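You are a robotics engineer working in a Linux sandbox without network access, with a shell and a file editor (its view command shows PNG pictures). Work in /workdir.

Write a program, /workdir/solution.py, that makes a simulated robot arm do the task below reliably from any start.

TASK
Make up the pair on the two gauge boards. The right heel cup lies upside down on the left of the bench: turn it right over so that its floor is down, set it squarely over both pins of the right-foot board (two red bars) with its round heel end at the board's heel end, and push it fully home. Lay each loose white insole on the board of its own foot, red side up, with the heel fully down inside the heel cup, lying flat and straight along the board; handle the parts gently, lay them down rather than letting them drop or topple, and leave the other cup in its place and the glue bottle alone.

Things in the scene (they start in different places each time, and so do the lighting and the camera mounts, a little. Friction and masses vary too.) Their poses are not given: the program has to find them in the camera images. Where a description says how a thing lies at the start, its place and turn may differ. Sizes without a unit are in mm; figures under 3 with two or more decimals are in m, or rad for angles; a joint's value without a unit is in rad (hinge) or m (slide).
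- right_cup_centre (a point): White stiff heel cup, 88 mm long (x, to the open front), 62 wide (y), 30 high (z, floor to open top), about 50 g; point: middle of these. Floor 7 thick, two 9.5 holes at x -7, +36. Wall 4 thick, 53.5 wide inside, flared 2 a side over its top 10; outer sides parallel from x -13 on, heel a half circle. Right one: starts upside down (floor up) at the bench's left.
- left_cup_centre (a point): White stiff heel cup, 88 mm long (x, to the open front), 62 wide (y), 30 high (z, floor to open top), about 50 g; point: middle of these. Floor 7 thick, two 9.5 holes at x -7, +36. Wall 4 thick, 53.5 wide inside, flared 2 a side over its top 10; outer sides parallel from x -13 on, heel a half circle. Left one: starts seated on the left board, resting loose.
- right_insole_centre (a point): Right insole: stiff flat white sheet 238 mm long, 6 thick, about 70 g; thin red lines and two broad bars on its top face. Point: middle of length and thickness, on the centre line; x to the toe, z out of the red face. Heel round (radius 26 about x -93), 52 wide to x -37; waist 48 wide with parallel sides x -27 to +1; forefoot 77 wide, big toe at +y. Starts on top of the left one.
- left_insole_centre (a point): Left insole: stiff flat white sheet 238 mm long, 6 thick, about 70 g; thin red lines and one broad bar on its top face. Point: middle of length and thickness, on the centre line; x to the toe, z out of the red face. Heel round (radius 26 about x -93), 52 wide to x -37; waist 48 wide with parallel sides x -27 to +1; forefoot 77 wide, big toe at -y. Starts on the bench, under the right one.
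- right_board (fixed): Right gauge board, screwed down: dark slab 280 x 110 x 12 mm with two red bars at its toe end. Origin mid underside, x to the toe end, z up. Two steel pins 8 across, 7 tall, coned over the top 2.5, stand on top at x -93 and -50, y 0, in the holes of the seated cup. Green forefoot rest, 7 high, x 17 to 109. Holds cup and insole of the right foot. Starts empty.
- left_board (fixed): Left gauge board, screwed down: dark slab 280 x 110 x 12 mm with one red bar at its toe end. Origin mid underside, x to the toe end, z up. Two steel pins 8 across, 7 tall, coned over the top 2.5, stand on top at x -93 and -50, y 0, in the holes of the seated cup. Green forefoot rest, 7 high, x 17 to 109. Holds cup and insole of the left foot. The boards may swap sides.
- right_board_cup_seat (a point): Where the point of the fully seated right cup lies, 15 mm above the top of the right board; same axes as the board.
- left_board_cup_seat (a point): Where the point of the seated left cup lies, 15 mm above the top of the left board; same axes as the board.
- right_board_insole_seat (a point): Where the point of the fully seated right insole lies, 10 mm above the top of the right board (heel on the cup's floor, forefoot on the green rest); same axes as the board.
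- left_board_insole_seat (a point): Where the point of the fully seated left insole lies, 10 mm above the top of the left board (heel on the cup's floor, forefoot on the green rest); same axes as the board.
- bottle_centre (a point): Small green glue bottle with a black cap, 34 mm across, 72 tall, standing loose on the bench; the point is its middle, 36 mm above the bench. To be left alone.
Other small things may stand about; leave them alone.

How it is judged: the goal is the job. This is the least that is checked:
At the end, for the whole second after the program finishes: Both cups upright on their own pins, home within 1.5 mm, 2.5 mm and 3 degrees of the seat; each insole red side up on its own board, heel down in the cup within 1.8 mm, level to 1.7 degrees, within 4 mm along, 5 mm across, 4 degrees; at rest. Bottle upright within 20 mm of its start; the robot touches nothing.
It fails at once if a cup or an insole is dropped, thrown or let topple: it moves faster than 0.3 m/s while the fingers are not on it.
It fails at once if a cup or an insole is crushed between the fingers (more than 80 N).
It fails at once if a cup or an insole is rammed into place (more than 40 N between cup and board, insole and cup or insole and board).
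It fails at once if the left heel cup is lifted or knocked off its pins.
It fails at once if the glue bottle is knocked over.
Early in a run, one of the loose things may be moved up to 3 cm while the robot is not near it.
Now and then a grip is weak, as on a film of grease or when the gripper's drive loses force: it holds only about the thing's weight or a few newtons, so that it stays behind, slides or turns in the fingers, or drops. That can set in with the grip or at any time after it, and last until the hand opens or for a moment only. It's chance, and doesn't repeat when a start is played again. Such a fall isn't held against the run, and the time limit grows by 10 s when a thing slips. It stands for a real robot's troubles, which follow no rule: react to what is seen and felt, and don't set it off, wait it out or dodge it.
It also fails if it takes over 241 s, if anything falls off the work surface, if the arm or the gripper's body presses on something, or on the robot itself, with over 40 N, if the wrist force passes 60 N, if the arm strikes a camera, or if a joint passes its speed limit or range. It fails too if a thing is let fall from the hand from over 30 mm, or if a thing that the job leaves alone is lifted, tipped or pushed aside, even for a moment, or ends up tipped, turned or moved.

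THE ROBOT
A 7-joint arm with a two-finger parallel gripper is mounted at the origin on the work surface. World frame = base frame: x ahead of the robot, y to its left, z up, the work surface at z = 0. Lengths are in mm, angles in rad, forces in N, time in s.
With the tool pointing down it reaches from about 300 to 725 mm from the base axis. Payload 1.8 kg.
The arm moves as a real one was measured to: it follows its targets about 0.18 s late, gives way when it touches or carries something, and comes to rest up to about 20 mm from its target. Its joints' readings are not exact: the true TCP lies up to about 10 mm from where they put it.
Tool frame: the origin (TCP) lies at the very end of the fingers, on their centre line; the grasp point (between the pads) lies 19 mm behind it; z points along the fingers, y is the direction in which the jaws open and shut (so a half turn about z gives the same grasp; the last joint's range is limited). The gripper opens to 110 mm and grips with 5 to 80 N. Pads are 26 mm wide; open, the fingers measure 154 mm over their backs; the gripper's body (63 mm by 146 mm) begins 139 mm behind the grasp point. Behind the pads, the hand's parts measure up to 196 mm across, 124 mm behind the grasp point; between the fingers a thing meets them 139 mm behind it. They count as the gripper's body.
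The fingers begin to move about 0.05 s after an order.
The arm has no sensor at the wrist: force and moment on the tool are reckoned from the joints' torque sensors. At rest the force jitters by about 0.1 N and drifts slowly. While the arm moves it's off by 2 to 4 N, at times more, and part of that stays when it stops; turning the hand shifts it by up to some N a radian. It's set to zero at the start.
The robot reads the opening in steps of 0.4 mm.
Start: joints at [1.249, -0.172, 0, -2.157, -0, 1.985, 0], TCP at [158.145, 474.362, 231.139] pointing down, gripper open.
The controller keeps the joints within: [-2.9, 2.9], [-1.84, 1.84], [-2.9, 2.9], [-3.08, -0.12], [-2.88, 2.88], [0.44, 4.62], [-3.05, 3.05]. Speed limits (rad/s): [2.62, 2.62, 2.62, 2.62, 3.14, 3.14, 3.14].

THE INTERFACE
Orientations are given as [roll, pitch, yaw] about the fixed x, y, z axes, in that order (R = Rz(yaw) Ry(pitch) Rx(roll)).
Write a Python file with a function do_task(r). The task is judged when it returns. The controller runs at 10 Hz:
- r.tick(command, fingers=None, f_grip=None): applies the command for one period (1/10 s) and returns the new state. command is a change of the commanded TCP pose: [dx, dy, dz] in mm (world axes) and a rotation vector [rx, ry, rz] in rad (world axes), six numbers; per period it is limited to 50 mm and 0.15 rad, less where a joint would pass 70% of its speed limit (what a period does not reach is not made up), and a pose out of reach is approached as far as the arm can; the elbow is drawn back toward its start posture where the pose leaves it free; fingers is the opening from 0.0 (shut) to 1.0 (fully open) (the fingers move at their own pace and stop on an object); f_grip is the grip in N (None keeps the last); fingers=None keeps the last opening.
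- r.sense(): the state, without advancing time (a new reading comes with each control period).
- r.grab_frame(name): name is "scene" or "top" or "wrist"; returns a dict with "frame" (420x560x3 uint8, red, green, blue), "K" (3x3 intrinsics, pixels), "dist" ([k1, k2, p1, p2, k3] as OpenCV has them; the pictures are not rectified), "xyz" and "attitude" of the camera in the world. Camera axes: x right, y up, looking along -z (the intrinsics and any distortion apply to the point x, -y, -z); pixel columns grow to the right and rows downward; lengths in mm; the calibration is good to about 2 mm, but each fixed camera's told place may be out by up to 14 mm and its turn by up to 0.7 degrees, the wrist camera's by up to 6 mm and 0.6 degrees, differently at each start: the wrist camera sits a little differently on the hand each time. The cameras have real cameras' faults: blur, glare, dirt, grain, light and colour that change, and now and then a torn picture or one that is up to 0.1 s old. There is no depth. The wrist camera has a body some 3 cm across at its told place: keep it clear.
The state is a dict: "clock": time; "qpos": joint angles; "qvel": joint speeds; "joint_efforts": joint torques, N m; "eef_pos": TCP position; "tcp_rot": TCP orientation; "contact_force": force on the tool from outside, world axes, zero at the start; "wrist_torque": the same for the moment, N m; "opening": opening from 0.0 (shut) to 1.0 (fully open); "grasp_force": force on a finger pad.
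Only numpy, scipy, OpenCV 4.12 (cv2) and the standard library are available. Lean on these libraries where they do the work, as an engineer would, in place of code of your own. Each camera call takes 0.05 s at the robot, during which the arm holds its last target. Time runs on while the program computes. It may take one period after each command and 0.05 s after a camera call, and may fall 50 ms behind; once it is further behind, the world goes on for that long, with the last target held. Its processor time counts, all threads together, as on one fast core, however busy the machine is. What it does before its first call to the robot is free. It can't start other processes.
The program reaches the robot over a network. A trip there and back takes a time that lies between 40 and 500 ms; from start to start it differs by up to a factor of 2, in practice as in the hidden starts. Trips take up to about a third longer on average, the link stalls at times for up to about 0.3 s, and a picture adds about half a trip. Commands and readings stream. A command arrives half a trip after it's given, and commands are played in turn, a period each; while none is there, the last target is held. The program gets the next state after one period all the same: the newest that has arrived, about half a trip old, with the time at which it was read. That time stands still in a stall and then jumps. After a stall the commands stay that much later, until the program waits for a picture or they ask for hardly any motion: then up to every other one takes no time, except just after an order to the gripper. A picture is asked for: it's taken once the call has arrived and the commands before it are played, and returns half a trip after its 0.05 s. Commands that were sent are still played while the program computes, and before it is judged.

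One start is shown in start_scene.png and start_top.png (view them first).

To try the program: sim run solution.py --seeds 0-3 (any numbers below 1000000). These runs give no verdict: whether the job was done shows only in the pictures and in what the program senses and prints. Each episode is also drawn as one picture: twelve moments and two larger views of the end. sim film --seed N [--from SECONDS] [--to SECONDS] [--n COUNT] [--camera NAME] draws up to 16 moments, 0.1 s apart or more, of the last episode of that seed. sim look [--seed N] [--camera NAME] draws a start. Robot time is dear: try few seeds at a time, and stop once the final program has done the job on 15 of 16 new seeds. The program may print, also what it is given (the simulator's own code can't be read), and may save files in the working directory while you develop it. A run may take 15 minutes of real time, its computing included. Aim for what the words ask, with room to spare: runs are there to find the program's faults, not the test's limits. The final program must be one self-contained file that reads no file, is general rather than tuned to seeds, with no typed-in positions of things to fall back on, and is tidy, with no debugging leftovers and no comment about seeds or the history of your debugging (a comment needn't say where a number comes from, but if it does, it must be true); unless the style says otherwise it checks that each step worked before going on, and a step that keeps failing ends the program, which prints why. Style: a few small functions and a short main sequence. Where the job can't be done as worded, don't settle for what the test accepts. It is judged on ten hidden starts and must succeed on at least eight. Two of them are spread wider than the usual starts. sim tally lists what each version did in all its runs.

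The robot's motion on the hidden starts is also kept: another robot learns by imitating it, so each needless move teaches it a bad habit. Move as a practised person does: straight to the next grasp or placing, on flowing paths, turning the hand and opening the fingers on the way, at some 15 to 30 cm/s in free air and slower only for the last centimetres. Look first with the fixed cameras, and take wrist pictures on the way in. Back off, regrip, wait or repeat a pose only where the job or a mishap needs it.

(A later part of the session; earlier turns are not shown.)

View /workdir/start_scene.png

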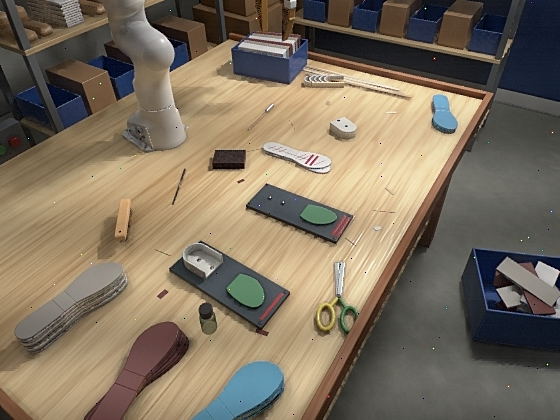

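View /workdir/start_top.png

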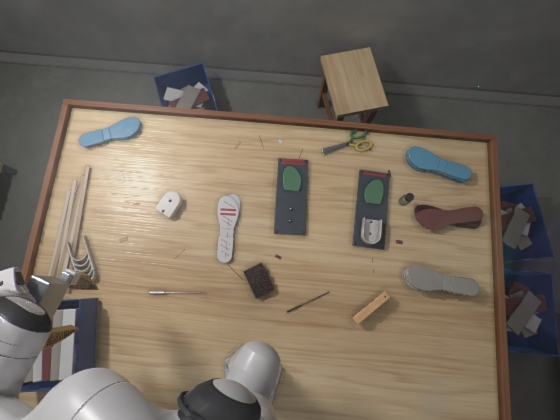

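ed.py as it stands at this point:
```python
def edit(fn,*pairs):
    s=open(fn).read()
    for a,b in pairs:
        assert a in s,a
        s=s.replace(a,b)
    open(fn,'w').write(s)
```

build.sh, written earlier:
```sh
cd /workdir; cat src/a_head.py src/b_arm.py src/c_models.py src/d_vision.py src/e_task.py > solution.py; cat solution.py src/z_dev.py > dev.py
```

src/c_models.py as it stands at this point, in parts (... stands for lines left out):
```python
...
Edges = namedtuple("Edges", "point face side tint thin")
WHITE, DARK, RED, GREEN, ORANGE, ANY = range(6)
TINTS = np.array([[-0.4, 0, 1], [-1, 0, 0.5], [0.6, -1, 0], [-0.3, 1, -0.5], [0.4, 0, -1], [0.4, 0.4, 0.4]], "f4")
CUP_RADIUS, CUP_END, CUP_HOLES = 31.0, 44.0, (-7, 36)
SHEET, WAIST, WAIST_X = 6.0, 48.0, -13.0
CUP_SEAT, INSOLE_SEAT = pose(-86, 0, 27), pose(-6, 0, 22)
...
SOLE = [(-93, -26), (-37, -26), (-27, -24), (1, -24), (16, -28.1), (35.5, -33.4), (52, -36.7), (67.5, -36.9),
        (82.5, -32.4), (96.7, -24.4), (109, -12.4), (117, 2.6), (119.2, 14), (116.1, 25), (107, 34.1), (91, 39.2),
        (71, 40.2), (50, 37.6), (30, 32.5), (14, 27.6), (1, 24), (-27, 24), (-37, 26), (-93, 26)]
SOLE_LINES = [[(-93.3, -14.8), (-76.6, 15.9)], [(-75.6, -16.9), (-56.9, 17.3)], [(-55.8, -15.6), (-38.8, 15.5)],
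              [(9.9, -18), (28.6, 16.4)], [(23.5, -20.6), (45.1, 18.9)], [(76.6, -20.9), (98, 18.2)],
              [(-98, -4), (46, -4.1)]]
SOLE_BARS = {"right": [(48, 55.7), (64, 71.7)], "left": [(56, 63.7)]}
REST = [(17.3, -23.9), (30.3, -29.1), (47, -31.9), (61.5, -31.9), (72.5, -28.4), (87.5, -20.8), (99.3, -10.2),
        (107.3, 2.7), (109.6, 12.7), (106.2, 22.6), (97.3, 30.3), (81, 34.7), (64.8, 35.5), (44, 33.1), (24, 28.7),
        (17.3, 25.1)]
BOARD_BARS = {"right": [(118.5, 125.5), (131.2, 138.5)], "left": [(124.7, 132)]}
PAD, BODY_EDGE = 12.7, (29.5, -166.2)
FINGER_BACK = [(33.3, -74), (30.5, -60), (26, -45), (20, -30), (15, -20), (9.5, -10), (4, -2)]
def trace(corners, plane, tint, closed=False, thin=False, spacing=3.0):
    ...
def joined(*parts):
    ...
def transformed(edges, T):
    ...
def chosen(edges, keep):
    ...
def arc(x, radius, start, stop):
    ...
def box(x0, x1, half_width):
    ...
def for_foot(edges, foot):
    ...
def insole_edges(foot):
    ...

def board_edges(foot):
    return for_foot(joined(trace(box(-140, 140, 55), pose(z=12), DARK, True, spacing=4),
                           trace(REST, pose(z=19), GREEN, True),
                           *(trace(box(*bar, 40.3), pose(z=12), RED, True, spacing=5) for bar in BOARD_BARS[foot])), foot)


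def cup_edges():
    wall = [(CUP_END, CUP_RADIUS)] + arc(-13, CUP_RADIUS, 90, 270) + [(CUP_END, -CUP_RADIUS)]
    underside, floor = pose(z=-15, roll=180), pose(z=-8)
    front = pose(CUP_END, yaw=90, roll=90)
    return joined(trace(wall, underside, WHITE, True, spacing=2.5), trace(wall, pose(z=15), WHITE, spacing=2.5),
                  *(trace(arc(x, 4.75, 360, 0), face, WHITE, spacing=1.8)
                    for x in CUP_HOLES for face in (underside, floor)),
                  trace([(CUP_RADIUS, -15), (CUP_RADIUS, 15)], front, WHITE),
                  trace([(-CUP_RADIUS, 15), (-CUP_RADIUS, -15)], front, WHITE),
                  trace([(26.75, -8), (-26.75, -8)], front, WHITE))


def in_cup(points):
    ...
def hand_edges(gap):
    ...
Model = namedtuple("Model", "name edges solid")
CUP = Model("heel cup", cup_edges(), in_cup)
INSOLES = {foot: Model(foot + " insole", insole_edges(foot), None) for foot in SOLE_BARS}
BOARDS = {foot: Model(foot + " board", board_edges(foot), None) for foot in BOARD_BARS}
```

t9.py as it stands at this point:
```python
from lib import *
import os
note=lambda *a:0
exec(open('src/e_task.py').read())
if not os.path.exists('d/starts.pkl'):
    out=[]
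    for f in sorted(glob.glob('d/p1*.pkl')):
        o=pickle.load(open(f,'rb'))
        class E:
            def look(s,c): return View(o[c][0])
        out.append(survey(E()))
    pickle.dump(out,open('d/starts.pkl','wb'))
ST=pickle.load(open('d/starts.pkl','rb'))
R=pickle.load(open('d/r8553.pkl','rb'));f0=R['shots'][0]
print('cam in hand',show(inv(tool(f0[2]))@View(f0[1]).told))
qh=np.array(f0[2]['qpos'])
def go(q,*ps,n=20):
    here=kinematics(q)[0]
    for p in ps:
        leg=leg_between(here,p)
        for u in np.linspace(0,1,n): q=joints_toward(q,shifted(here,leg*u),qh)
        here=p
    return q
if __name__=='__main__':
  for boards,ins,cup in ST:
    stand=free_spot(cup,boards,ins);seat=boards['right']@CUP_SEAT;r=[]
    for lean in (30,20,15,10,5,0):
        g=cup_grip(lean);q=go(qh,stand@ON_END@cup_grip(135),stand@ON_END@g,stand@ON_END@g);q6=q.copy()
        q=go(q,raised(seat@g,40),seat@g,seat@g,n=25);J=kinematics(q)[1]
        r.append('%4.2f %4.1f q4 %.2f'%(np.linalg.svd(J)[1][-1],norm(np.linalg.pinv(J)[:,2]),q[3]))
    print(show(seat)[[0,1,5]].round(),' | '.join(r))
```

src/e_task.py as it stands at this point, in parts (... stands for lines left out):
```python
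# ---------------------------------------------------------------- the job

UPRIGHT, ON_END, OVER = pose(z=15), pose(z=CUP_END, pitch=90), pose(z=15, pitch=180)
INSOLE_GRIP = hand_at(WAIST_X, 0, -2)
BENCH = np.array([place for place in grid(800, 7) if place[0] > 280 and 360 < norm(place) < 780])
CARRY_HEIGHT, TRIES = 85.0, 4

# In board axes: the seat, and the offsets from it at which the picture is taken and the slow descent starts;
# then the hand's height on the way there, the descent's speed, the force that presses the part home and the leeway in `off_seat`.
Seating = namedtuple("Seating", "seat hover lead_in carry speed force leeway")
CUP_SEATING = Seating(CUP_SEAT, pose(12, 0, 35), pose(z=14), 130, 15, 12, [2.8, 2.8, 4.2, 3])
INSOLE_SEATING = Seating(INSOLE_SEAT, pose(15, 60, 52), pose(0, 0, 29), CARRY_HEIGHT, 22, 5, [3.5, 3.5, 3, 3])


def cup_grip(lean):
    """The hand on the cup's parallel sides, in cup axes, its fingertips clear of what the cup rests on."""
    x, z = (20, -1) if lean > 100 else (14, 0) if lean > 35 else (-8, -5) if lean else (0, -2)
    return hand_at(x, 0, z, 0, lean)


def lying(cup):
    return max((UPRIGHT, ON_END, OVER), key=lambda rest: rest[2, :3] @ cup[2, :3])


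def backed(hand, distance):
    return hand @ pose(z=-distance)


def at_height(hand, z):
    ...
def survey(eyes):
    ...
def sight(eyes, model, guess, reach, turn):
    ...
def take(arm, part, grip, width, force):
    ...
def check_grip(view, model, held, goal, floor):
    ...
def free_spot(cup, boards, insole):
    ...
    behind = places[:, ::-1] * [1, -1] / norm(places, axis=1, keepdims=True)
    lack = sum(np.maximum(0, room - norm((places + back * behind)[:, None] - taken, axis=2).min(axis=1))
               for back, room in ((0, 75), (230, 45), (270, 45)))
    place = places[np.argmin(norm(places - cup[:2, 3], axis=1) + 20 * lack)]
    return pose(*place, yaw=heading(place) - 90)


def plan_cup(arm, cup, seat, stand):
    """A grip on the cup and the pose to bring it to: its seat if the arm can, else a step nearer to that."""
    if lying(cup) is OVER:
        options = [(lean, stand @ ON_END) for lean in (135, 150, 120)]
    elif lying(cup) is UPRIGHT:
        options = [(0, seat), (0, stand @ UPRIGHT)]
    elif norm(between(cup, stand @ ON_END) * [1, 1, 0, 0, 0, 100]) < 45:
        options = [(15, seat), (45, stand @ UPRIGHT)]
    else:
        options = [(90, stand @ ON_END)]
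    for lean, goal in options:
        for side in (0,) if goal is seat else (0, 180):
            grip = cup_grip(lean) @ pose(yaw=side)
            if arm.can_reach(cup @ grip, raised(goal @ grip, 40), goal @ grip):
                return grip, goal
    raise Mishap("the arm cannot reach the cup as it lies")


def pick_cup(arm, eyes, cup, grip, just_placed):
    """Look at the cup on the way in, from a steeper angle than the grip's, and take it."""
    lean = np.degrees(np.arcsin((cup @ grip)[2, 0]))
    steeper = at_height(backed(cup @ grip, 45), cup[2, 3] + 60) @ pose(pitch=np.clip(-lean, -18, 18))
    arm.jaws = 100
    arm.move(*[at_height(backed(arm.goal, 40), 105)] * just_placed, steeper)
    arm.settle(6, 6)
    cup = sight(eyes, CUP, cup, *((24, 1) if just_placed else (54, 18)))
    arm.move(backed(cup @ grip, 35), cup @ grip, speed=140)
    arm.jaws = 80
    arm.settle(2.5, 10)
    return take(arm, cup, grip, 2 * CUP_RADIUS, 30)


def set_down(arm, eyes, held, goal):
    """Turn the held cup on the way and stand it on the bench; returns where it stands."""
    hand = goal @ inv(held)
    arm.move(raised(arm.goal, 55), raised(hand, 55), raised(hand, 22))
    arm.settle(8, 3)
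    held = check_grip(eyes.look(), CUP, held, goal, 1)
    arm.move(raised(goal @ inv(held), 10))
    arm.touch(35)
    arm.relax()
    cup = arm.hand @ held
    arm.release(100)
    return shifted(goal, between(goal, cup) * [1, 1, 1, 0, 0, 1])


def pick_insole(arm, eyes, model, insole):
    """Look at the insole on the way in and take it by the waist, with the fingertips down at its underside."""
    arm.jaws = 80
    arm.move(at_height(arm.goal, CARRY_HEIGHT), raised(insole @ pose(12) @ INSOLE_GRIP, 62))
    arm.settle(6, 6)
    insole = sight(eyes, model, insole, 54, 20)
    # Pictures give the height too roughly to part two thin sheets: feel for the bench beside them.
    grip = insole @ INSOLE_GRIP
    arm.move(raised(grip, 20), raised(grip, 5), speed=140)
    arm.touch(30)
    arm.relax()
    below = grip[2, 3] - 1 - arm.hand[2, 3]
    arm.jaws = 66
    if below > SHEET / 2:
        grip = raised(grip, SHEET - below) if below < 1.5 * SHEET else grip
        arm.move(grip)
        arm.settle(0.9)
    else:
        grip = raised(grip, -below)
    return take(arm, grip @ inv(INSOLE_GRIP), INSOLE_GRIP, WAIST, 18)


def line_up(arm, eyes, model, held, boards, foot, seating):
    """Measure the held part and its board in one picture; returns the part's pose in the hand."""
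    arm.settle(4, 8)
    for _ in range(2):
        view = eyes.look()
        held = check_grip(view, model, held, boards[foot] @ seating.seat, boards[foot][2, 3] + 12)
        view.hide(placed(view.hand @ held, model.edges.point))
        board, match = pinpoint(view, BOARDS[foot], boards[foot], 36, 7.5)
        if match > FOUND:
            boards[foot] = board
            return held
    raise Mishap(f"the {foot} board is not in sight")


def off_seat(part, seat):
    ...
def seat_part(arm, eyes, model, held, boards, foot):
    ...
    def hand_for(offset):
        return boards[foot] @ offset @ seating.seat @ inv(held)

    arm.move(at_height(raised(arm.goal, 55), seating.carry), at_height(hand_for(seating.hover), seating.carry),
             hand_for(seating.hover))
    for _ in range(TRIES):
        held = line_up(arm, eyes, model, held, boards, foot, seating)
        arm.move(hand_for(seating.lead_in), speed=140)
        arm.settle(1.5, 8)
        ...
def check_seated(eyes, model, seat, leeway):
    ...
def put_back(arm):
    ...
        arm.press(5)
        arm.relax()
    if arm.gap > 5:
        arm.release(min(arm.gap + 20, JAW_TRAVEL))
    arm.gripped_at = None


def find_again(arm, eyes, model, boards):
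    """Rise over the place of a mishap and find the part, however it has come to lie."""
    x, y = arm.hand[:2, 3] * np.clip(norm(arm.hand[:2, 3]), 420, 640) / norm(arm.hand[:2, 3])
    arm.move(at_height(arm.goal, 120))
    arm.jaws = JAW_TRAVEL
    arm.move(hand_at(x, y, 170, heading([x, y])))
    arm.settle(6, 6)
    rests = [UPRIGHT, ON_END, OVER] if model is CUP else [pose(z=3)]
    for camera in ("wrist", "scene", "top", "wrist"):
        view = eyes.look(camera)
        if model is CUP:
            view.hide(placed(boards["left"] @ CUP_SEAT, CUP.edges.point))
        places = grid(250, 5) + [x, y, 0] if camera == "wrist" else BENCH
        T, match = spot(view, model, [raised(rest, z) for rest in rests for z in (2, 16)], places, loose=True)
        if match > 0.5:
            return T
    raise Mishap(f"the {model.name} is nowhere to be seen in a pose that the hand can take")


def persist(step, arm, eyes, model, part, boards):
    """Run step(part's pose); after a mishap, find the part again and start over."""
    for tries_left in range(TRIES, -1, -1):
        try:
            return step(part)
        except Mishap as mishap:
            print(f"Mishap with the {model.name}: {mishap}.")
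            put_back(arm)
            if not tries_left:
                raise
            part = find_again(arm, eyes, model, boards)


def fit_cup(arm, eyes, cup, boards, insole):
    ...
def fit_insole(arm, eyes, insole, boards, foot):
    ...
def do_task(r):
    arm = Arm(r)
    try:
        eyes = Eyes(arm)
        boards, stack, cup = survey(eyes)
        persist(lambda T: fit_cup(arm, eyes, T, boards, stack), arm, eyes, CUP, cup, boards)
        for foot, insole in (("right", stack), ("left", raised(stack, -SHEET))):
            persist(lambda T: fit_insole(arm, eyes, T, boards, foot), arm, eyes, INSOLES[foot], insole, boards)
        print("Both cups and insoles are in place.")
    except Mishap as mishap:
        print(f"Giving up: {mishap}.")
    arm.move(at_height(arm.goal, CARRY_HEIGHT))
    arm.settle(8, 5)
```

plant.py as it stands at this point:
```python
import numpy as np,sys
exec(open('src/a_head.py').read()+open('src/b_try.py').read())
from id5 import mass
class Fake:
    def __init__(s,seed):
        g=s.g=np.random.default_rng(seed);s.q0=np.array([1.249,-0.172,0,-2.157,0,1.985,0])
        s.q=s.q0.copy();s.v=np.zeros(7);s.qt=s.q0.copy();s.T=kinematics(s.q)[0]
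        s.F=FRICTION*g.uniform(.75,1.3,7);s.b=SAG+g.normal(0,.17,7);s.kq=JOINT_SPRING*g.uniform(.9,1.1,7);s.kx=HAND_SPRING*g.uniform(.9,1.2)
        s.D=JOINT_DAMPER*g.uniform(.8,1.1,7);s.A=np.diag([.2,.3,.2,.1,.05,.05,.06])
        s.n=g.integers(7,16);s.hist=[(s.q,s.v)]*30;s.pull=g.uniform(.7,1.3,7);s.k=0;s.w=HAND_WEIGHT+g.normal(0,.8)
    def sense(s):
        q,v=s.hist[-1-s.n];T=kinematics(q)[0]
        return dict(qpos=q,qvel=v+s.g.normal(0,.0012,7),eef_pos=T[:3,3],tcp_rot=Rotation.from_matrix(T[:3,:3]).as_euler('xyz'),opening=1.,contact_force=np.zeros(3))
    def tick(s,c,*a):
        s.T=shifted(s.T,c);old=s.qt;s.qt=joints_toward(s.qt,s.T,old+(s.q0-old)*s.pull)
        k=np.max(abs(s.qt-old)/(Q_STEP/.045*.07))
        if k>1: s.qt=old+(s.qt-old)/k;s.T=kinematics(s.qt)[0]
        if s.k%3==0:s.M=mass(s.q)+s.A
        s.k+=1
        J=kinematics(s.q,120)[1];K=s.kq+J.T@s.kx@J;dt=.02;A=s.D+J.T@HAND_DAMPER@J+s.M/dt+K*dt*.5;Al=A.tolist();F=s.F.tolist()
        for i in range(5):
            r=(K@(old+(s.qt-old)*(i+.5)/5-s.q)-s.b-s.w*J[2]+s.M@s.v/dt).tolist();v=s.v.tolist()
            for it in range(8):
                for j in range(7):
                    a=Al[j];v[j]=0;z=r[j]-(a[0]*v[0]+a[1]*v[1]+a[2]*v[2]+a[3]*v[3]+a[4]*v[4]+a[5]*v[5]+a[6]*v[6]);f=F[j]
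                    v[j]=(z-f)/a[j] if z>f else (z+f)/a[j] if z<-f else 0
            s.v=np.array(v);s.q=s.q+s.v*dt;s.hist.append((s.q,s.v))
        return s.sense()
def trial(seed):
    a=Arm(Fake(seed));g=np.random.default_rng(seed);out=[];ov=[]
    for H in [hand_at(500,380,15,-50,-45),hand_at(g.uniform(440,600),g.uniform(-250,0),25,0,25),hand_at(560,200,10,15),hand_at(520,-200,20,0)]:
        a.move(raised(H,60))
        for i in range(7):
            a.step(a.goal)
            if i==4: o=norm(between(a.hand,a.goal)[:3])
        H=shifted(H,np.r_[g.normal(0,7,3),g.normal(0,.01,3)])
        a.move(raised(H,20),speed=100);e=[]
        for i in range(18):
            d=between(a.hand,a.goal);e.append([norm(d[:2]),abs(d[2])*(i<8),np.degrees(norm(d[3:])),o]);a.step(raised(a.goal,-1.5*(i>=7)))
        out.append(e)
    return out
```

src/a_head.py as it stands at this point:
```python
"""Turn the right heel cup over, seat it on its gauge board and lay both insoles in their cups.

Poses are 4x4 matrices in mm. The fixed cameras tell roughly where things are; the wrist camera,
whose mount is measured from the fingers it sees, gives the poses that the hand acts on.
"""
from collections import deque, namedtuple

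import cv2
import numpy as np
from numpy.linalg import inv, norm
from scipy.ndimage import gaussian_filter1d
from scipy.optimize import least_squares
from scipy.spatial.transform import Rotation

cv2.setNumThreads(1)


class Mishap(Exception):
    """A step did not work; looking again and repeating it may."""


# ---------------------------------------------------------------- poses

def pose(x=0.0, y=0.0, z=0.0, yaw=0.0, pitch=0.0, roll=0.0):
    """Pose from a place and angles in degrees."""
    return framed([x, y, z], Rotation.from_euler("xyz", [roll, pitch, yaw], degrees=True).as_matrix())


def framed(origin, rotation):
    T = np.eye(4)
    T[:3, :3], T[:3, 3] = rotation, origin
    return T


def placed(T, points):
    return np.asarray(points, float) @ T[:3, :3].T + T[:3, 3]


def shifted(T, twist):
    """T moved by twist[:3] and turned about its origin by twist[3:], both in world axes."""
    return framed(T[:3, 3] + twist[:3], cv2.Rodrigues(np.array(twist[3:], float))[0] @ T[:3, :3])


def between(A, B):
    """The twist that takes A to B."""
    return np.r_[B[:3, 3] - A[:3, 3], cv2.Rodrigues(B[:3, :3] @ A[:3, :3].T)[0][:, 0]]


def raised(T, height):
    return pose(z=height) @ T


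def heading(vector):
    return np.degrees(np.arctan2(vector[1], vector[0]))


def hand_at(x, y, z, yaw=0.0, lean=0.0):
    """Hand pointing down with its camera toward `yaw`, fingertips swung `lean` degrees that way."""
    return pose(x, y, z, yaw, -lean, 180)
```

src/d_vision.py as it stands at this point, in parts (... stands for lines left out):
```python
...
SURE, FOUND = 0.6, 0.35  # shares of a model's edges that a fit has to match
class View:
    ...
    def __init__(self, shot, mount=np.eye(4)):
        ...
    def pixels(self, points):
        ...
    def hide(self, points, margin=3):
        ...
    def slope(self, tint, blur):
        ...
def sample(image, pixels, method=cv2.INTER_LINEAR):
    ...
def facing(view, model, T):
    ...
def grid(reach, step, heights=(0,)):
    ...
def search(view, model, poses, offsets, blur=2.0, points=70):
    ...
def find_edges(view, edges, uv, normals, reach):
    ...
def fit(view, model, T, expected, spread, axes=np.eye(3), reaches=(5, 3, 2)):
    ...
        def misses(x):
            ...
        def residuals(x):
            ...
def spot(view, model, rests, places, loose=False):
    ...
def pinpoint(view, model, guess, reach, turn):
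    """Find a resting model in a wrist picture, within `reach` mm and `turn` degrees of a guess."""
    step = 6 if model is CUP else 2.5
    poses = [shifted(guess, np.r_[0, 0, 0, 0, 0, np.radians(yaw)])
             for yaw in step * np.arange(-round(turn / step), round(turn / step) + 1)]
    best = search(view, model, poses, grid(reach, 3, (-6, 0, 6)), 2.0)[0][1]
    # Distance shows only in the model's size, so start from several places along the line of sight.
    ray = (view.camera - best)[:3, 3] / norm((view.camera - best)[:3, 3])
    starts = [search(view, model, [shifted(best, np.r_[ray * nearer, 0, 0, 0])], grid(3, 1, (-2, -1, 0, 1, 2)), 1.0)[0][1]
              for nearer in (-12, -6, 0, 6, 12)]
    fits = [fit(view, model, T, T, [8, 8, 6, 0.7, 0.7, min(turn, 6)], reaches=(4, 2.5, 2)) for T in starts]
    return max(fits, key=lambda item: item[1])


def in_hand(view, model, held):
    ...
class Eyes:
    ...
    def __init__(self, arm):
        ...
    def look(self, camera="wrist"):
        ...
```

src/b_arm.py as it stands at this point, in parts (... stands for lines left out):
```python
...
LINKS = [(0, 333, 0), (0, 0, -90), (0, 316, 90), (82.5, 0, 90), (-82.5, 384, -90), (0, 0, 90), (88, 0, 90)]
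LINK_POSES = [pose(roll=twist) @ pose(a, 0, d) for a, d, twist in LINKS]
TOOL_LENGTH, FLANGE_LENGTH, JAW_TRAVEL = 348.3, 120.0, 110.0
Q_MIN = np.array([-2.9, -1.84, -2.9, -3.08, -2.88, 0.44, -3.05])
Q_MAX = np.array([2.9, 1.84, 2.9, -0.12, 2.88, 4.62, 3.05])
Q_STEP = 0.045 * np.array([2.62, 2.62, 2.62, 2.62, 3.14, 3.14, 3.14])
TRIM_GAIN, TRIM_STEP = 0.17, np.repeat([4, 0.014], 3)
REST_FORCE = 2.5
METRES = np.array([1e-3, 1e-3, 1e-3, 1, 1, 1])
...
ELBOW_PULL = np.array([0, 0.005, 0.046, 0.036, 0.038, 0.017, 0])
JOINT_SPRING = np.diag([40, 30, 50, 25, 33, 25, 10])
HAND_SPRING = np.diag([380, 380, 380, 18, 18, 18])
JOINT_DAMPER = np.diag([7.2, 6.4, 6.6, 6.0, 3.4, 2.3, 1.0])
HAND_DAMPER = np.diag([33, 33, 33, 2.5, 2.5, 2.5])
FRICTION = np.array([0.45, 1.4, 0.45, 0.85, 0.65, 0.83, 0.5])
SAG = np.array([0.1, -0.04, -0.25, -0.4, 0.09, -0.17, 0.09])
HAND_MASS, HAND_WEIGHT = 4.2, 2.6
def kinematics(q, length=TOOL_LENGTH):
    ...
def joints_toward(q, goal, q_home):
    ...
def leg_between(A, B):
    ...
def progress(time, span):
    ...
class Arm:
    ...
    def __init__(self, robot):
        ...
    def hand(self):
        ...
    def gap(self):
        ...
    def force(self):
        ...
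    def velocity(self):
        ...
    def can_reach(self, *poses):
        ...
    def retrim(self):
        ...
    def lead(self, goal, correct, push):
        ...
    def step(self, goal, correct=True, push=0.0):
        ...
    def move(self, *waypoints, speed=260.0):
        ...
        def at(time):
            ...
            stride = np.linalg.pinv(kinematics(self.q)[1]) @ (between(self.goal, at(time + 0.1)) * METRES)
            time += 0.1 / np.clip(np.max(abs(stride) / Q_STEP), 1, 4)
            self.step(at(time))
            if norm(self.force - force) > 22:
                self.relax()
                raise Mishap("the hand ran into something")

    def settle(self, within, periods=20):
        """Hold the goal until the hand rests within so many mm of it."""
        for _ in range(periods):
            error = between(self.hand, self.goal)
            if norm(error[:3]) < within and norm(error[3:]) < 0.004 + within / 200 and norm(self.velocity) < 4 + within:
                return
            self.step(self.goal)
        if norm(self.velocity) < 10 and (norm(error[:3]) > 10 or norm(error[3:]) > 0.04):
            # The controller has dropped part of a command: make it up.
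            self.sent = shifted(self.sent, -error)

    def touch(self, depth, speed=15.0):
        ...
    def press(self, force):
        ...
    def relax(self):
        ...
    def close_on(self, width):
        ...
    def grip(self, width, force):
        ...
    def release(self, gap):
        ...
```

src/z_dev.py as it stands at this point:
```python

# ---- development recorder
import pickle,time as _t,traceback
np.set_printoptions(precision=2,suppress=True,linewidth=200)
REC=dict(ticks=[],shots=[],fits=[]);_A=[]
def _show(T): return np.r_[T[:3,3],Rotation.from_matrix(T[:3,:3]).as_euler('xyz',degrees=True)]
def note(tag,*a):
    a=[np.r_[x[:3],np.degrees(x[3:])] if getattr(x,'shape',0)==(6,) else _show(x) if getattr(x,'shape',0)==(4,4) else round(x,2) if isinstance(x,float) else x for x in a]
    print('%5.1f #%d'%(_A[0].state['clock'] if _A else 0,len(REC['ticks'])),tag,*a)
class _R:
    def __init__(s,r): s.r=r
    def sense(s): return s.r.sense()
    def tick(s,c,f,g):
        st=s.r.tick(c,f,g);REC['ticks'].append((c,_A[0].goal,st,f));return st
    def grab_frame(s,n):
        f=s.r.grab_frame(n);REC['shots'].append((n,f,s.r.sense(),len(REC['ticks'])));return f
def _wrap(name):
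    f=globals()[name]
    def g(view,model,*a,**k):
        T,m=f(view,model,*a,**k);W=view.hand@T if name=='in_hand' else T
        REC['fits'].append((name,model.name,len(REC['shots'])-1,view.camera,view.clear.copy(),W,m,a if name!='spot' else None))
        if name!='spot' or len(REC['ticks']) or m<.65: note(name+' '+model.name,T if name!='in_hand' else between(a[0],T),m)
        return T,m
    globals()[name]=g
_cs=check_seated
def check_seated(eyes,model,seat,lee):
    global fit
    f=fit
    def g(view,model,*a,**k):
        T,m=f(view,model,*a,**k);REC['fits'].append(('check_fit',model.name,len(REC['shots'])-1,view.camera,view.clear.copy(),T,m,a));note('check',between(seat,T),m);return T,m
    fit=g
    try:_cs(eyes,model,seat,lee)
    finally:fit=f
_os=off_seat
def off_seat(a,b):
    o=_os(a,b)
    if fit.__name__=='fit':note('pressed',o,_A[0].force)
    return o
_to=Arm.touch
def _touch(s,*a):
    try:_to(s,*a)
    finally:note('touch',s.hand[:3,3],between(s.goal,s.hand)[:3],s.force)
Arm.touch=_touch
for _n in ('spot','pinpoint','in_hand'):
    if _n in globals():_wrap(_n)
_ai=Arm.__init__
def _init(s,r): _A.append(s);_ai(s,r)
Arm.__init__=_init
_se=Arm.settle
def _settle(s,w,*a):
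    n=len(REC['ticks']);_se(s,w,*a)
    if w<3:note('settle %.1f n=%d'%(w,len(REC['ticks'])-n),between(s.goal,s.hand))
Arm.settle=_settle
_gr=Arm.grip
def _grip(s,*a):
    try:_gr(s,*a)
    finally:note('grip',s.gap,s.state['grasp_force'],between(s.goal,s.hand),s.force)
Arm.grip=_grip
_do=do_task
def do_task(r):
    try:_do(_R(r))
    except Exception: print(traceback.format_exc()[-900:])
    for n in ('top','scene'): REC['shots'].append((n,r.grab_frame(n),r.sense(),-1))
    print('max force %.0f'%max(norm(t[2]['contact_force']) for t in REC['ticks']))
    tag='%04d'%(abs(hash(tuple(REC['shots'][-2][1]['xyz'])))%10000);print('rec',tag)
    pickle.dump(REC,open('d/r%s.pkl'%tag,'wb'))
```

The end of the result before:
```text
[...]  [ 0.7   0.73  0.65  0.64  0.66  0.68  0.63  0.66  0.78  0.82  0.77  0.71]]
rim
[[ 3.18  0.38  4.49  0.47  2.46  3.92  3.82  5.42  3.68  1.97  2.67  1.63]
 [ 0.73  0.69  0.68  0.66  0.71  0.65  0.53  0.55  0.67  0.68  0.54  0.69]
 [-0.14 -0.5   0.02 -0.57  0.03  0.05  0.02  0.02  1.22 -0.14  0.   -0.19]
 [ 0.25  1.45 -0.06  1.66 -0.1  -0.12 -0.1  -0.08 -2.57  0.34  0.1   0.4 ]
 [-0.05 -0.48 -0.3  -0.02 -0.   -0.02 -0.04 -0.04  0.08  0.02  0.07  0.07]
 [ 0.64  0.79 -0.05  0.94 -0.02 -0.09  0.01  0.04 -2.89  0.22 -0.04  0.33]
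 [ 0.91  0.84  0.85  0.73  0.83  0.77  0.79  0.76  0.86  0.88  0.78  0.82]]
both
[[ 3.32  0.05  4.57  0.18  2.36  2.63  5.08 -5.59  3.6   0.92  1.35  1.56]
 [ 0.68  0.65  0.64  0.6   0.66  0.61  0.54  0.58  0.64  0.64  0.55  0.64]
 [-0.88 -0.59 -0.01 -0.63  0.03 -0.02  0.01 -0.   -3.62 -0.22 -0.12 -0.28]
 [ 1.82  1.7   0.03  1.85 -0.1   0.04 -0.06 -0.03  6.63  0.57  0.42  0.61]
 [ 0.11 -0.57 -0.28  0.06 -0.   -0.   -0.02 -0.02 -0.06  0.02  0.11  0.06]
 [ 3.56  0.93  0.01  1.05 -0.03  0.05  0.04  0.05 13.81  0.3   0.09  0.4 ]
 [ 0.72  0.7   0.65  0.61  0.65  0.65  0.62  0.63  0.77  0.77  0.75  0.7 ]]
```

```bash
cd /workdir && python3 - <<'E'
from ed import *
edit('src/c_models.py',
("""def cup_edges():
    wall = [(CUP_END, CUP_RADIUS)] + arc(-13, CUP_RADIUS, 90, 270) + [(CUP_END, -CUP_RADIUS)]
""","""def cup_edges():
    wall, lip = ([(CUP_END, r)] + arc(-13, r, 90, 270) + [(CUP_END, -r)] for r in (CUP_RADIUS, 28.75))
"""),
("""trace(wall, pose(z=15), WHITE, spacing=2.5),
""","""trace(wall, pose(z=15), WHITE, spacing=2.5),
                  trace(lip[::-1], pose(z=15), ANY, spacing=3.5),
"""))
s=open('src/e_task.py').read()
def func(name,new):
    global s
    a=s.index('def %s('%name);b=s.index('\n\n\ndef ',a)
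    s=s[:a]+new.strip('\n')+s[b:]
func('cup_grip','''
def cup_grip(lean):
    """The hand on the cup's parallel sides, in cup axes, its fingertips clear of what the cup rests on."""
    x, z = (20, -1) if lean > 100 else (14, 0) if lean > 35 else (-8, -3.5) if lean else (0, -2)
    return hand_at(x, 0, z, 0, lean)
''')
func('lying','''
def lying(cup):
    return max(CUP_RESTS, key=lambda rest: rest[2, :3] @ cup[2, :3])
''')
func('plan_cup','''
def plan_cup(arm, cup, seat, stand):
    """A grip on the cup and the pose to bring it to: its seat if the arm can, else a step nearer to that."""
    rest, standing = lying(cup), stand @ ON_END
    if rest is OVER:
        options = [(cup_grip(lean), standing) for lean in (135, 150, 120)]
    elif rest is UPRIGHT:
        options = [(cup_grip(0), seat), (cup_grip(0), stand @ UPRIGHT)]
    elif rest is not ON_END:
        options = [(inv(rest) @ hand_at(15, 0, 35, 0, lean), standing @ inv(rest) @ pose(z=rest[2, 3]))
                   for lean in (45, 30)]
    elif norm(between(cup, standing) * [1, 1, 0, 0, 0, 100]) < 45:
        # Leaning more than this at the seat would straighten the wrist, which makes the arm stiff and rough.
        options = [(cup_grip(15), seat), (cup_grip(45), stand @ UPRIGHT)]
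    else:
        options = [(cup_grip(90), standing)]
    for grip, goal in options:
        for grip in [grip] if goal is seat else [grip, grip @ pose(yaw=180)]:
            if arm.can_reach(cup @ grip, raised(goal @ grip, 40), goal @ grip):
                return grip, goal
    raise Mishap("the arm cannot reach the cup as it lies")
''')
func('find_again','''
def find_again(arm, eyes, model, boards):
    """Rise over the place of a mishap and find the part, however it has come to lie."""
    x, y = arm.hand[:2, 3] * np.clip(norm(arm.hand[:2, 3]), 420, 640) / norm(arm.hand[:2, 3])
    arm.move(at_height(arm.goal, 120), hand_at(x, y, 170, heading([x, y])))
    arm.settle(6, 6)
    rests = [raised(rest, z) for rest in (CUP_RESTS if model is CUP else [pose(z=3)]) for z in (2, 16)]
    best = None, 0.0
    for camera in ("wrist", "scene", "top"):
        view = eyes.look(camera)
        if model is CUP:
            view.hide(placed(boards["left"] @ CUP_SEAT, CUP.edges.point))
        places = grid(250, 5) + [x, y, 0] if camera == "wrist" else BENCH
        best = max(best, spot(view, model, rests, places, loose=True), key=lambda item: item[1])
        if best[1] > SURE:
            break
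    if best[1] < FOUND:
        raise Mishap(f"the {model.name} is nowhere to be seen in a pose that the hand can take")
    return best[0]
''')
s=s.replace("INSOLE_GRIP = ","CUP_RESTS = [UPRIGHT, ON_END, OVER, pose(z=CUP_RADIUS, roll=90), pose(z=CUP_RADIUS, roll=-90)]\nINSOLE_GRIP = ",1)
s=s.replace("return take(arm, cup, grip, 2 * CUP_RADIUS, 30)","return take(arm, cup, grip, abs(grip[:3, 1]) @ [0, 2 * CUP_RADIUS, 30], 30)")
open('src/e_task.py','w').write(s)
E
cat > src/y_drop.py <<'E'

# ---- development: let go of the part in mid carry, once per listed grip
DROPS={2:16,4:14}
_st=Arm.step;_n=dict(grips=0,t=0,was=None)
def _step(s,*a,**k):
    if s.gripped_gap and not _n['was']: _n['grips']+=1;_n['t']=0
    _n['was']=s.gripped_gap;_n['t']+=1
    if s.gripped_gap and DROPS.get(_n['grips'])==_n['t']:
        note('DROP',s.hand);s.jaws=s.gap+12
        for _ in range(3): _st(s,*a,**k)
        s.jaws=0.
    _st(s,*a,**k)
Arm.step=_step
E
sh build.sh; cat dev.py src/y_drop.py > drop.py; sim run drop.py --seeds 14-15 2>&1 | cut -c1-150 | grep -v settle
```

```text
seed 14: ran (82.38 s, 7.18 s of it while the program computed)
  peaks (forces smoothed over 0.04 s; joint_speed as a share of its limit): {'wrist_N': 13.16, 'joint_speed': 0.47}
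  printed:
      5.3 #34 pinpoint heel cup [484.68 437.6   18.51 179.93   0.44 106.12] 0.9
      7.9 #59 grip 59.57 30.0 [ 0.87  1.24  1.13  0.14  0.08 -0.04] [-0.55  0.53 -0.87]
     11.4 #91 in_hand heel cup [ 0.81  0.33 -0.15  0.52  0.65  0.74] 0.69
     13.0 #107 touch [467.99 350.73  28.23] [-0.22  0.23  9.34] [-0.82  1.89  2.91]
     17.1 #144 pinpoint heel cup [ 468.93  334.91   43.04  -51.42   89.25 -105.65] 0.68
     20.1 #174 grip 59.22 30.0 [-0.42 -0.52 -0.15 -0.03  0.05  0.05] [-0.15  1.53  0.47]
     21.6 #189 DROP [ 480.78  259.05  127.84 -166.85   55.73  -32.12]
    Mishap with the heel cup: it slipped in the fingers.
     24.7 #216 spot heel cup [498.12 170.81  16.83  -0.6   -1.64  15.76] 0.89
     28.7 #230 pinpoint heel cup [495.08 172.83  17.88  -0.53  -1.43  16.06] 0.78
     31.2 #254 grip 59.57 30.0 [ 1.05 -0.26  0.85 -0.01 -0.16 -0.02] [-0.01  0.99  1.12]
     34.2 #280 in_hand heel cup [-2.02 -0.21  1.26  0.64 -1.95  0.23] 0.71
     34.2 #280 pinpoint right board [624.15 -46.91   5.72  -0.89  -0.27   1.52] 0.76
     37.2 #309 touch [540.27 -48.21  29.34] [0.64 0.57 4.5 ] [-0.31  1.01  2.91]
     38.2 #319 pressed [ 0.25  0.7  -1.52  0.11] [ 1.62  0.51 10.06]
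     38.7 #322 check [ 0.38  0.57 -0.97  0.86 -0.41  0.05] 0.67
    The heel cup is seated: 0.4 mm along, 0.6 across, -1.0 up, 1.0 degrees.
     41.7 #350 pinpoint right insole [661.56 232.94  12.91   0.31  -0.73  -6.12] 0.94
     44.0 #372 touch [648.59 233.81   4.8 ] [-0.07 -0.52  4.05] [-0.86  0.48  2.84]
     45.8 #390 grip 45.55 18.09 [ 0.46  0.5  -0.16  0.07 -0.13 -0.05] [-0.1   1.81 -0.22]
     47.1 #403 DROP [642.42 151.93  84.1  179.55  -0.44  -3.33]
    Mishap with the right insole: it slipped in the fingers.
     49.7 #426 spot right insole [642.76  47.78   6.55  -0.03  -0.14   1.97] 0.98
     52.3 #443 pinpoint right insole [640.62  50.22   6.2   -0.12  -0.63   2.04] 0.98
     54.3 #462 touch [629.24  49.27  15.71] [ 1.6  -0.48 15.65] [-2.64  0.25  8.49]
     55.4 #473 grip 0.35 0.0 [-0.1  -1.48 -0.09 -0.14 -0.04  0.06] [-0.49  0.72 -0.91]
    Mishap with the right insole: the fingers closed to 0 mm on a part 48 wide.
     57.7 #493 spot right insole [642.04  48.47   6.45   1.83  -0.04   1.88] 0.98
     60.1 #508 pinpoint right insole [640.45  50.03   6.1    1.18  -0.54   2.02] 0.98
     62.2 #527 touch [628.98  48.39  16.58] [ 1.51 -1.23 16.6 ] [-2.82 -0.96 10.22]
     63.3 #538 grip 0.35 0.0 [-0.29 -0.53 -0.2  -0.1  -0.03  0.12] [ 0.6   0.07 -0.4 ]
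    Mishap with the right insole: the fingers closed to 0 mm on a part 48 wide.
     65.6 #559 spot right insole [642.03  48.47   6.42   1.87  -0.04   1.89] 0.98
     68.2 #575 pinpoint right insole [640.45  50.04   6.14   1.16  -0.52   2.02] 0.98
     70.1 #594 touch [628.86  48.69  16.54] [ 1.39 -0.94 16.52] [-1.9  -0.08 10.6 ]
     71.2 #605 grip 0.35 0.0 [-0.28 -1.24 -0.24 -0.08 -0.02 -0.02] [ 0.37  0.72 -0.39]
    Mishap with the right insole: the fingers closed to 0 mm on a part 48 wide.
     73.4 #624 spot right insole [642.04  48.43   6.44   1.72   0.     1.87] 0.98
     75.9 #639 pinpoint right insole [640.43  50.06   6.1    1.1   -0.52   2.01] 0.98
     77.9 #658 touch [629.01  48.47  16.46] [ 1.55 -1.17 16.48] [-2.06 -0.47  9.83]
     79.0 #669 grip 0.35 0.0 [-0.49 -1.27 -0.39 -0.07  0.   -0.04] [-0.79  0.77 -1.06]
    Mishap with the right insole: the fingers closed to 0 mm on a part 48 wide.
    Giving up: the fingers closed to 0 mm on a part 48 wide.
    max force 13
    rec 7581
seed 15: ran (86.38 s, 5.16 s of it while the program computed)
  peaks (forces smoothed over 0.04 s; joint_speed as a share of its limit): {'wrist_N': 10.21, 'joint_speed': 0.47}
  printed:
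      6.0 #36 pinpoint heel cup [499.66 270.04  18.16 179.76   0.23 107.84] 0.91
      8.7 #62 grip 59.57 30.0 [ 1.54  1.39  1.79  0.31  0.02 -0.02] [-0.75 -2.03  0.33]
     12.3 #94 in_hand heel cup [2.85 0.15 2.22 0.76 0.78 0.67] 0.79
     14.3 #113 touch [491.16 268.1   26.67] [ 0.36 -0.14 12.34] [-2.63 -2.12  5.24]
     18.4 #152 pinpoint heel cup [ 489.83  251.84   43.82  -95.45   89.59 -158.63] 0.68
    The grip feels weak; taking hold again.
     22.9 #196 grip 58.17 30.0 [-0.16 -0.42 -0.03  0.04  0.08  0.04] [-1.4  -3.07  0.05]
     24.4 #211 DROP [ 488.48  140.3   126.4  -165.81   57.52  -40.66]
    Mishap with the heel cup: it slipped in the fingers.
     27.9 #242 spot heel cup [460.98  20.35  17.5    0.25  -1.95 -48.48] 0.81
     32.2 #258 pinpoint heel cup [460.63  23.35  17.47   0.44  -1.9  -48.48] 0.8
     34.6 #281 grip 59.22 30.0 [ 0.74 -0.27  1.13  0.01 -0.07  0.02] [-1.45 -3.12  2.04]
     38.5 #316 in_hand heel cup [-1.19 -0.18  0.68  0.48 -2.61 -0.24] 0.76
     38.5 #316 pinpoint right board [ 577.55 -342.62    4.8    -1.4    -0.23   -3.19] 0.83
     41.5 #345 touch [ 493.66 -336.72   29.98] [1.   0.4  5.77] [-0.3  -0.64  5.59]
     42.5 #355 pressed [ 0.56  0.9  -0.31  0.1 ] [ 2.05 -1.58 11.46]
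     43.1 #358 check [0.87 0.54 0.05 0.93 0.27 0.  ] 0.78
    The heel cup is seated: 0.8 mm along, 0.6 across, 0.1 up, 1.0 degrees.
     46.7 #391 pinpoint right insole [550.32 129.6   12.17  -0.06  -0.2   13.5 ] 0.94
     49.1 #414 touch [537.82 125.82   3.36] [ 0.13 -0.75  4.74] [-1.14 -1.57  4.98]
     51.0 #433 grip 43.8 18.0 [ 0.04  0.21  0.2   0.05 -0.07 -0.01] [-0.12 -1.99  1.41]
     52.3 #446 DROP [546.18  54.02  87.21 179.56  -0.16  10.64]
    Mishap with the right insole: it slipped in the fingers.
     55.1 #471 spot right insole [564.24 -47.84   5.28  -0.78  -0.4    6.1 ] 0.97
     57.6 #487 pinpoint right insole [563.3  -45.83   6.17  -0.72  -0.2    6.23] 0.97
     59.6 #506 touch [550.16 -46.24   3.44] [-0.22  1.03  4.82] [-0.22 -1.16  5.11]
     60.5 #515 grip 44.5 17.96 [ 0.11 -0.08  0.11 -0.   -0.03 -0.01] [ 0.34 -0.62  4.55]
     63.2 #539 in_hand right insole [-0.26 -0.1   0.49  0.51 -0.67  0.01] 0.97
     63.2 #539 pinpoint right board [ 577.68 -340.15    4.6    -1.28   -0.53   -3.68] 0.8
     66.8 #574 touch [ 558.9  -338.46   23.41] [ 0.36 -0.49  8.04] [-0.5  -1.61  4.25]
     67.6 #582 pressed [ 0.09  0.22 -0.62  0.07] [-0.74 -1.44  6.56]
     68.2 #585 check [ 0.17  0.13 -0.33  1.07  0.38  0.06] 0.88
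    The right insole is seated: 0.2 mm along, 0.1 across, -0.3 up, 1.1 degrees.
     71.6 #616 pinpoint left insole [533.9  128.67   6.3    0.17  -0.54   5.9 ] 0.96
     73.8 #637 touch [520.89 126.62   3.24] [-0.1  -0.73  6.06] [-1.55 -0.98  5.59]
     74.8 #647 grip 44.15 18.0 [ 0.79 -1.4   0.59 -0.01 -0.08 -0.08] [ 0.51 -0.55  1.86]
     78.0 #674 in_hand left insole [-0.49 -0.14  0.48  0.38 -0.51 -0.72] 0.96
     78.0 #674 pinpoint left board [ 498.37 -182.33    4.2    -1.62   -0.57   -7.63] 0.87
     81.8 #711 touch [ 480.14 -179.28   23.14] [ 0.52 -0.84 10.38] [-1.61 -1.72  5.99]
     82.6 #719 pressed [ 0.9   0.22 -0.51  0.29] [-1.56 -0.8   9.37]
     83.3 #723 check [ 1.18  0.01 -0.37  1.59 -0.15  0.07] 0.85
    The left insole is seated: 1.2 mm along, 0.2 across, -0.4 up, 1.6 degrees.
    Both cups and insoles are in place.
    max force 12
    rec 2445
seed 14 drawn, picture: /workdir/pics/film_39_14.png
seed 15 drawn, picture: /workdir/pics/film_39_15.png
2 run
```

View /workdir/pics/film_39_14.png

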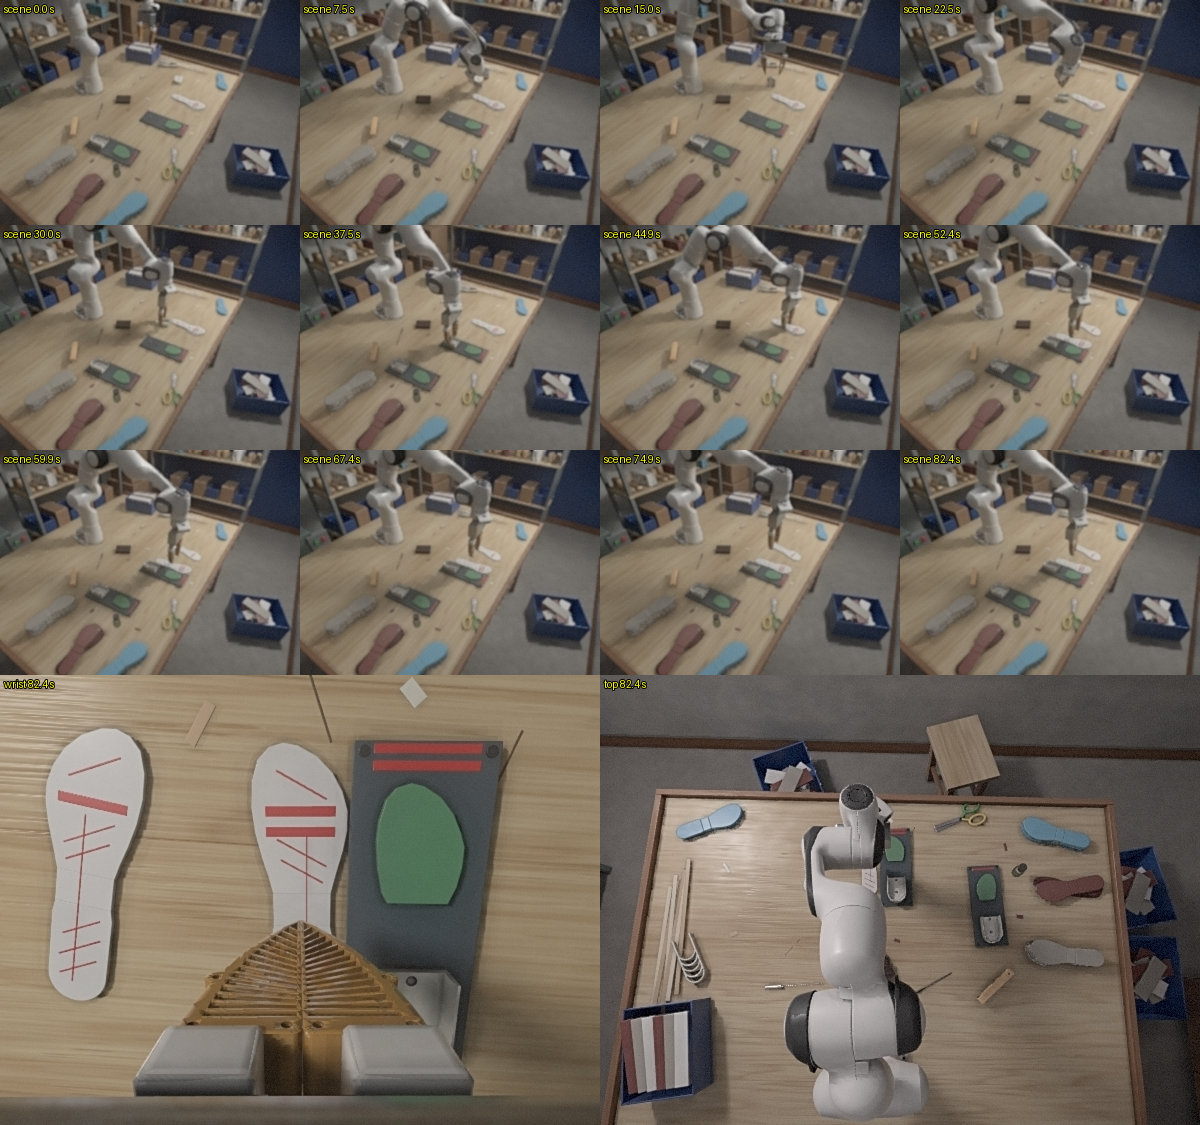

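```bash
cd /workdir && python3 - <<'E'
from ed import *
edit('src/a_head.py',('def heading(','''def levelled(T):
    """T set flat on the bench, if it is within 3 degrees of that."""
    up = T[:3, :3] @ np.round(T[2, :3])
    return shifted(T, np.r_[0, 0, 0, np.cross(up, [0, 0, 1])]) if abs(up[2] - 1) < 1 - np.cos(np.radians(3)) else T


def heading('''))
edit('src/d_vision.py',("poses = [shifted(guess, ","poses = [shifted(levelled(guess), "))
edit('src/b_arm.py',('''    def settle(self, within, periods=20):
        """Hold the goal until the hand rests within so many mm of it."""
        for _ in range(periods):
            error = between(self.hand, self.goal)
            if norm(error[:3]) < within and norm(error[3:]) < 0.004 + within / 200 and norm(self.velocity) < 4 + within:
                return
''','''    def settle(self, across, upward, periods):
        """Hold the goal until the hand rests within so many mm of it, level and in height."""
        for _ in range(periods):
            error = between(self.hand, self.goal)
            if (norm(error[:2]) < across and abs(error[2]) < upward and norm(error[3:]) < 0.005 + across / 200
                    and norm(self.velocity) < 4 + 2 * min(across, upward)):
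                return
'''))
edit('src/e_task.py',("85.0, 4","95.0, 4"),("pose(15, 60, 52)","pose(15, 60, 62)"),
("arm.settle(2.5, 10)","arm.settle(2.2, 2.2, 10)"),("arm.settle(8, 3)","arm.settle(8, 8, 3)"),("arm.settle(0.9)","arm.settle(2, 0.6, 15)"),
("arm.settle(4, 8)","arm.settle(4, 4, 8)"),("arm.settle(1.5, 8)","arm.settle(1.5, 3, 8)"),("arm.settle(8, 5)","arm.settle(8, 8, 5)"),("arm.settle(6, 6)","arm.settle(6, 6, 6)"),
("""    arm.touch(30)
    arm.relax()
    below = grip[2, 3] - 1 - arm.hand[2, 3]
    arm.jaws = 66
""","""    for gap in (56, None):
        arm.touch(30)
        arm.relax()
        below = grip[2, 3] - 1 - arm.hand[2, 3]
        if below > -SHEET / 2:
            break
        if gap is None:
            raise Mishap(f"there is no room for the fingers beside the {model.name}")
        arm.jaws = gap
        arm.move(raised(grip, 2 - below))
    arm.jaws = min(arm.jaws, 66)
"""),
("        arm.move(hand_for(seating.lead_in), speed=140)\n","        arm.move(hand_for(pose(z=seating.hover[2, 3] - 10)), hand_for(seating.lead_in), speed=180)\n"),
("    arm.move(at_height(arm.goal, 120), hand_at(x","    arm.jaws = 80\n    arm.move(at_height(arm.goal, 120), hand_at(x"))
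edit('src/z_dev.py',("if w<3:note('settle %.1f n=%d'%(w,","if w<3:note('settle %.1f n=%d'%(w,"))
E
cat > t14.py <<'E'
from t9 import *
from collections import Counter
class A(Arm):
    def __init__(s,q): s.q=q;s.q_home=qh;s.goal=kinematics(q)[0]
g=np.random.default_rng(1);C=Counter()
for i in range(150):
    while 1:
        cup=pose(g.uniform(370,640),g.uniform(230,560),yaw=g.uniform(60,190))@OVER
        ins=pose(g.uniform(430,690),g.uniform(50,280),9,g.uniform(-35,35))
        if norm(cup[:2,3])<725 and cup[1,3]-ins[1,3]>130: break
    B=[pose(g.uniform(480,680),min(ins[1,3]-130,g.uniform(-130,50)),0,g.uniform(-14,14)),pose(g.uniform(430,620),g.uniform(-420,-200),0,g.uniform(-14,14))]
    k=g.integers(2);boards=dict(left=B[k],right=B[1-k]);stand=free_spot(cup,boards,ins);seat=boards['right']@CUP_SEAT
    q=qh;r=[];c0=cup
    try:
        for n in range(4):
            gr,goal=plan_cup(A(q),cup,seat,stand);q=go(q,cup@gr,goal@gr,goal@gr);r.append(int(round(np.degrees(np.arctan2(gr[0,2],-gr[2,2])))));cup=goal
            if goal is seat:break
    except Mishap as e: r.append('X');print(show(c0)[[0,1,5]],show(stand)[[0,1,5]],show(seat)[[0,1,5]],r)
    C[tuple(r)]+=1
    if heading(stand[:3,3])>56 or np.linalg.svd(kinematics(q)[1])[1][-1]<.085: print('  odd',show(c0)[[0,1,5]],show(stand)[[0,1,5]],show(ins)[[0,1,5]],show(seat)[[0,1,5]],np.linalg.svd(kinematics(q)[1])[1][-1].round(2))
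print(C)
E
python3 t14.py
```

```text
cam in hand [  74.61    1.3  -220.41  -12.95   -0.05   90.01]
  odd [440.82 477.62 -83.55] [440.82 387.62 -48.67] [556.15 275.57  32.32] [ 374.53 -207.29    0.45] 0.07
  odd [414.42 353.8  -78.82] [414.42 368.8  -48.33] [609.75  91.07  -7.26] [ 364.27 -275.68   -3.35] 0.08
[ 608.82  334.5  -117.21] [443.82 379.5  -49.47] [ 369.38 -328.17   -4.5 ] ['X']
  odd [387.7  548.27 -36.06] [327.7  488.27 -33.87] [676.2  130.36  17.87] [ 448.56 -297.33   -0.03] 0.13
  odd [474.18 432.59 -87.47] [414.18 417.59 -44.77] [456.12 159.62   9.76] [ 400.98 -239.54   -0.93] 0.08
[ 520.11  419.3  -102.89] [385.11 434.3  -41.56] [ 376.85 -204.24   -9.6 ] ['X']
  odd [406.59 491.29 -32.2 ] [376.59 446.29 -40.16] [539.62  55.88 -23.24] [ 392.69 -249.94   -3.95] 0.08
[ 601.12  372.77 -119.52] [376.12 447.77 -40.03] [ 503.02 -376.02    2.79] ['X']
  odd [371.97 373.71 -83.11] [446.97 328.71 -53.67] [458.   219.08 -11.11] [ 402.75 -118.76    8.57] 0.08
  odd [543.24 414.75 -31.68] [348.24 339.75 -45.71] [513.05 248.3   -6.51] [ 388.96 -196.89   -8.54] 0.07
[474.54 520.72 -76.58] [399.54 430.72 -42.85] [ 500.77 -284.9     0.33] ['X']
[ 466.75  479.97 -113.94] [406.75 419.97 -44.08] [ 531.28 -222.38    0.9 ] ['X']
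[451.73 478.14 -99.01] [331.73 478.14 -34.75] [444.42  47.94 -11.83] ['X']
  odd [526.54 490.91   4.31] [466.54 340.91 -53.84] [670.64 236.02  -4.75] [ 397.55 -195.99   -5.55] 0.08
[582.95 429.7  -92.78] [417.95 414.7  -45.22] [ 454.5  -297.48   -2.25] ['X']
[ 473.06  434.35 -117.28] [368.06 449.35 -39.32] [ 474.26 -228.97    8.19] ['X']
[ 375.47  542.32 -100.36] [330.47 482.32 -34.42] [ 467.55 -288.1     9.91] ['X']
[596.93 384.57 -98.82] [506.93 279.57 -61.12] [450.03 -41.31 -13.27] ['X']
  odd [408.87 411.14 -35.8 ] [408.87 411.14 -44.84] [617.21  65.44   6.95] [ 365.04 -251.71   -8.28] 0.07
[468.43 520.38 -99.33] [393.43 430.38 -42.43] [514.57 -76.02  12.73] ['X']
  odd [405.83 516.66 -76.31] [360.83 456.66 -38.31] [598.14 168.95  34.78] [ 380.34 -241.35    1.63] 0.07
  odd [397.95 549.46 -66.46] [322.95 489.46 -33.42] [553.61 230.43  32.52] [ 472.86 -327.96    4.13] 0.17
[458.92 488.54 -96.94] [398.92 428.54 -42.95] [ 433.58 -308.43    9.67] ['X']
  odd [552.93 372.33 -53.14] [477.93 342.33 -54.39] [677.49  59.71   9.58] [ 368.31 -229.2    -8.6 ] 0.07
[ 500.5   502.89 -107.2 ] [470.5  352.89 -53.13] [ 468.04 -374.91   -8.13] ['X']
  odd [414.88 532.45   8.8 ] [324.88 487.45 -33.68] [625.62 244.12 -11.81] [416.22 -11.09   8.23] 0.1
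[ 627.04  290.1  -113.68] [417.04 395.1  -46.55] [ 442.83 -266.65   10.98] ['X']
  odd [ 554.41  294.7  -102.46] [419.41 399.7  -46.38] [517.57  92.81   7.17] [ 352.91 -238.22    8.97] 0.08
  odd [375.57 381.77 -31.15] [375.57 396.77 -43.43] [625.61  86.64 -34.49] [ 386.69 -262.7    -7.79] 0.07
  odd [400.09 504.17   4.93] [370.09 459.17 -38.87] [620.9   66.78 -25.53] [ 423.11 -111.58   -0.54] 0.08
[ 578.1   413.93 -109.12] [428.1  398.93 -47.02] [ 508.16 -229.79    6.33] ['X']
[ 440.32  525.48 -106.85] [320.32 495.48 -32.88] [581.55  34.87  -8.09] ['X']
  odd [ 440.32  525.48 -106.85] [320.32 495.48 -32.88] [510.44 247.62  13.36] [581.55  34.87  -8.09] 0.2
  odd [424.52 551.36 -15.09] [319.52 491.36 -33.03] [514.05 266.81  -1.58] [445.32 -58.34  -6.38] 0.11
  odd [479.87 455.03 -11.27] [449.87 365.03 -50.94] [564.16 268.5   16.49] [ 351.06 -265.57   -4.9 ] 0.08
Counter({(135, 15): 111, (150, 15): 21, ('X',): 16, (135, 45, 0): 1, (150, 45, 0): 1})
```

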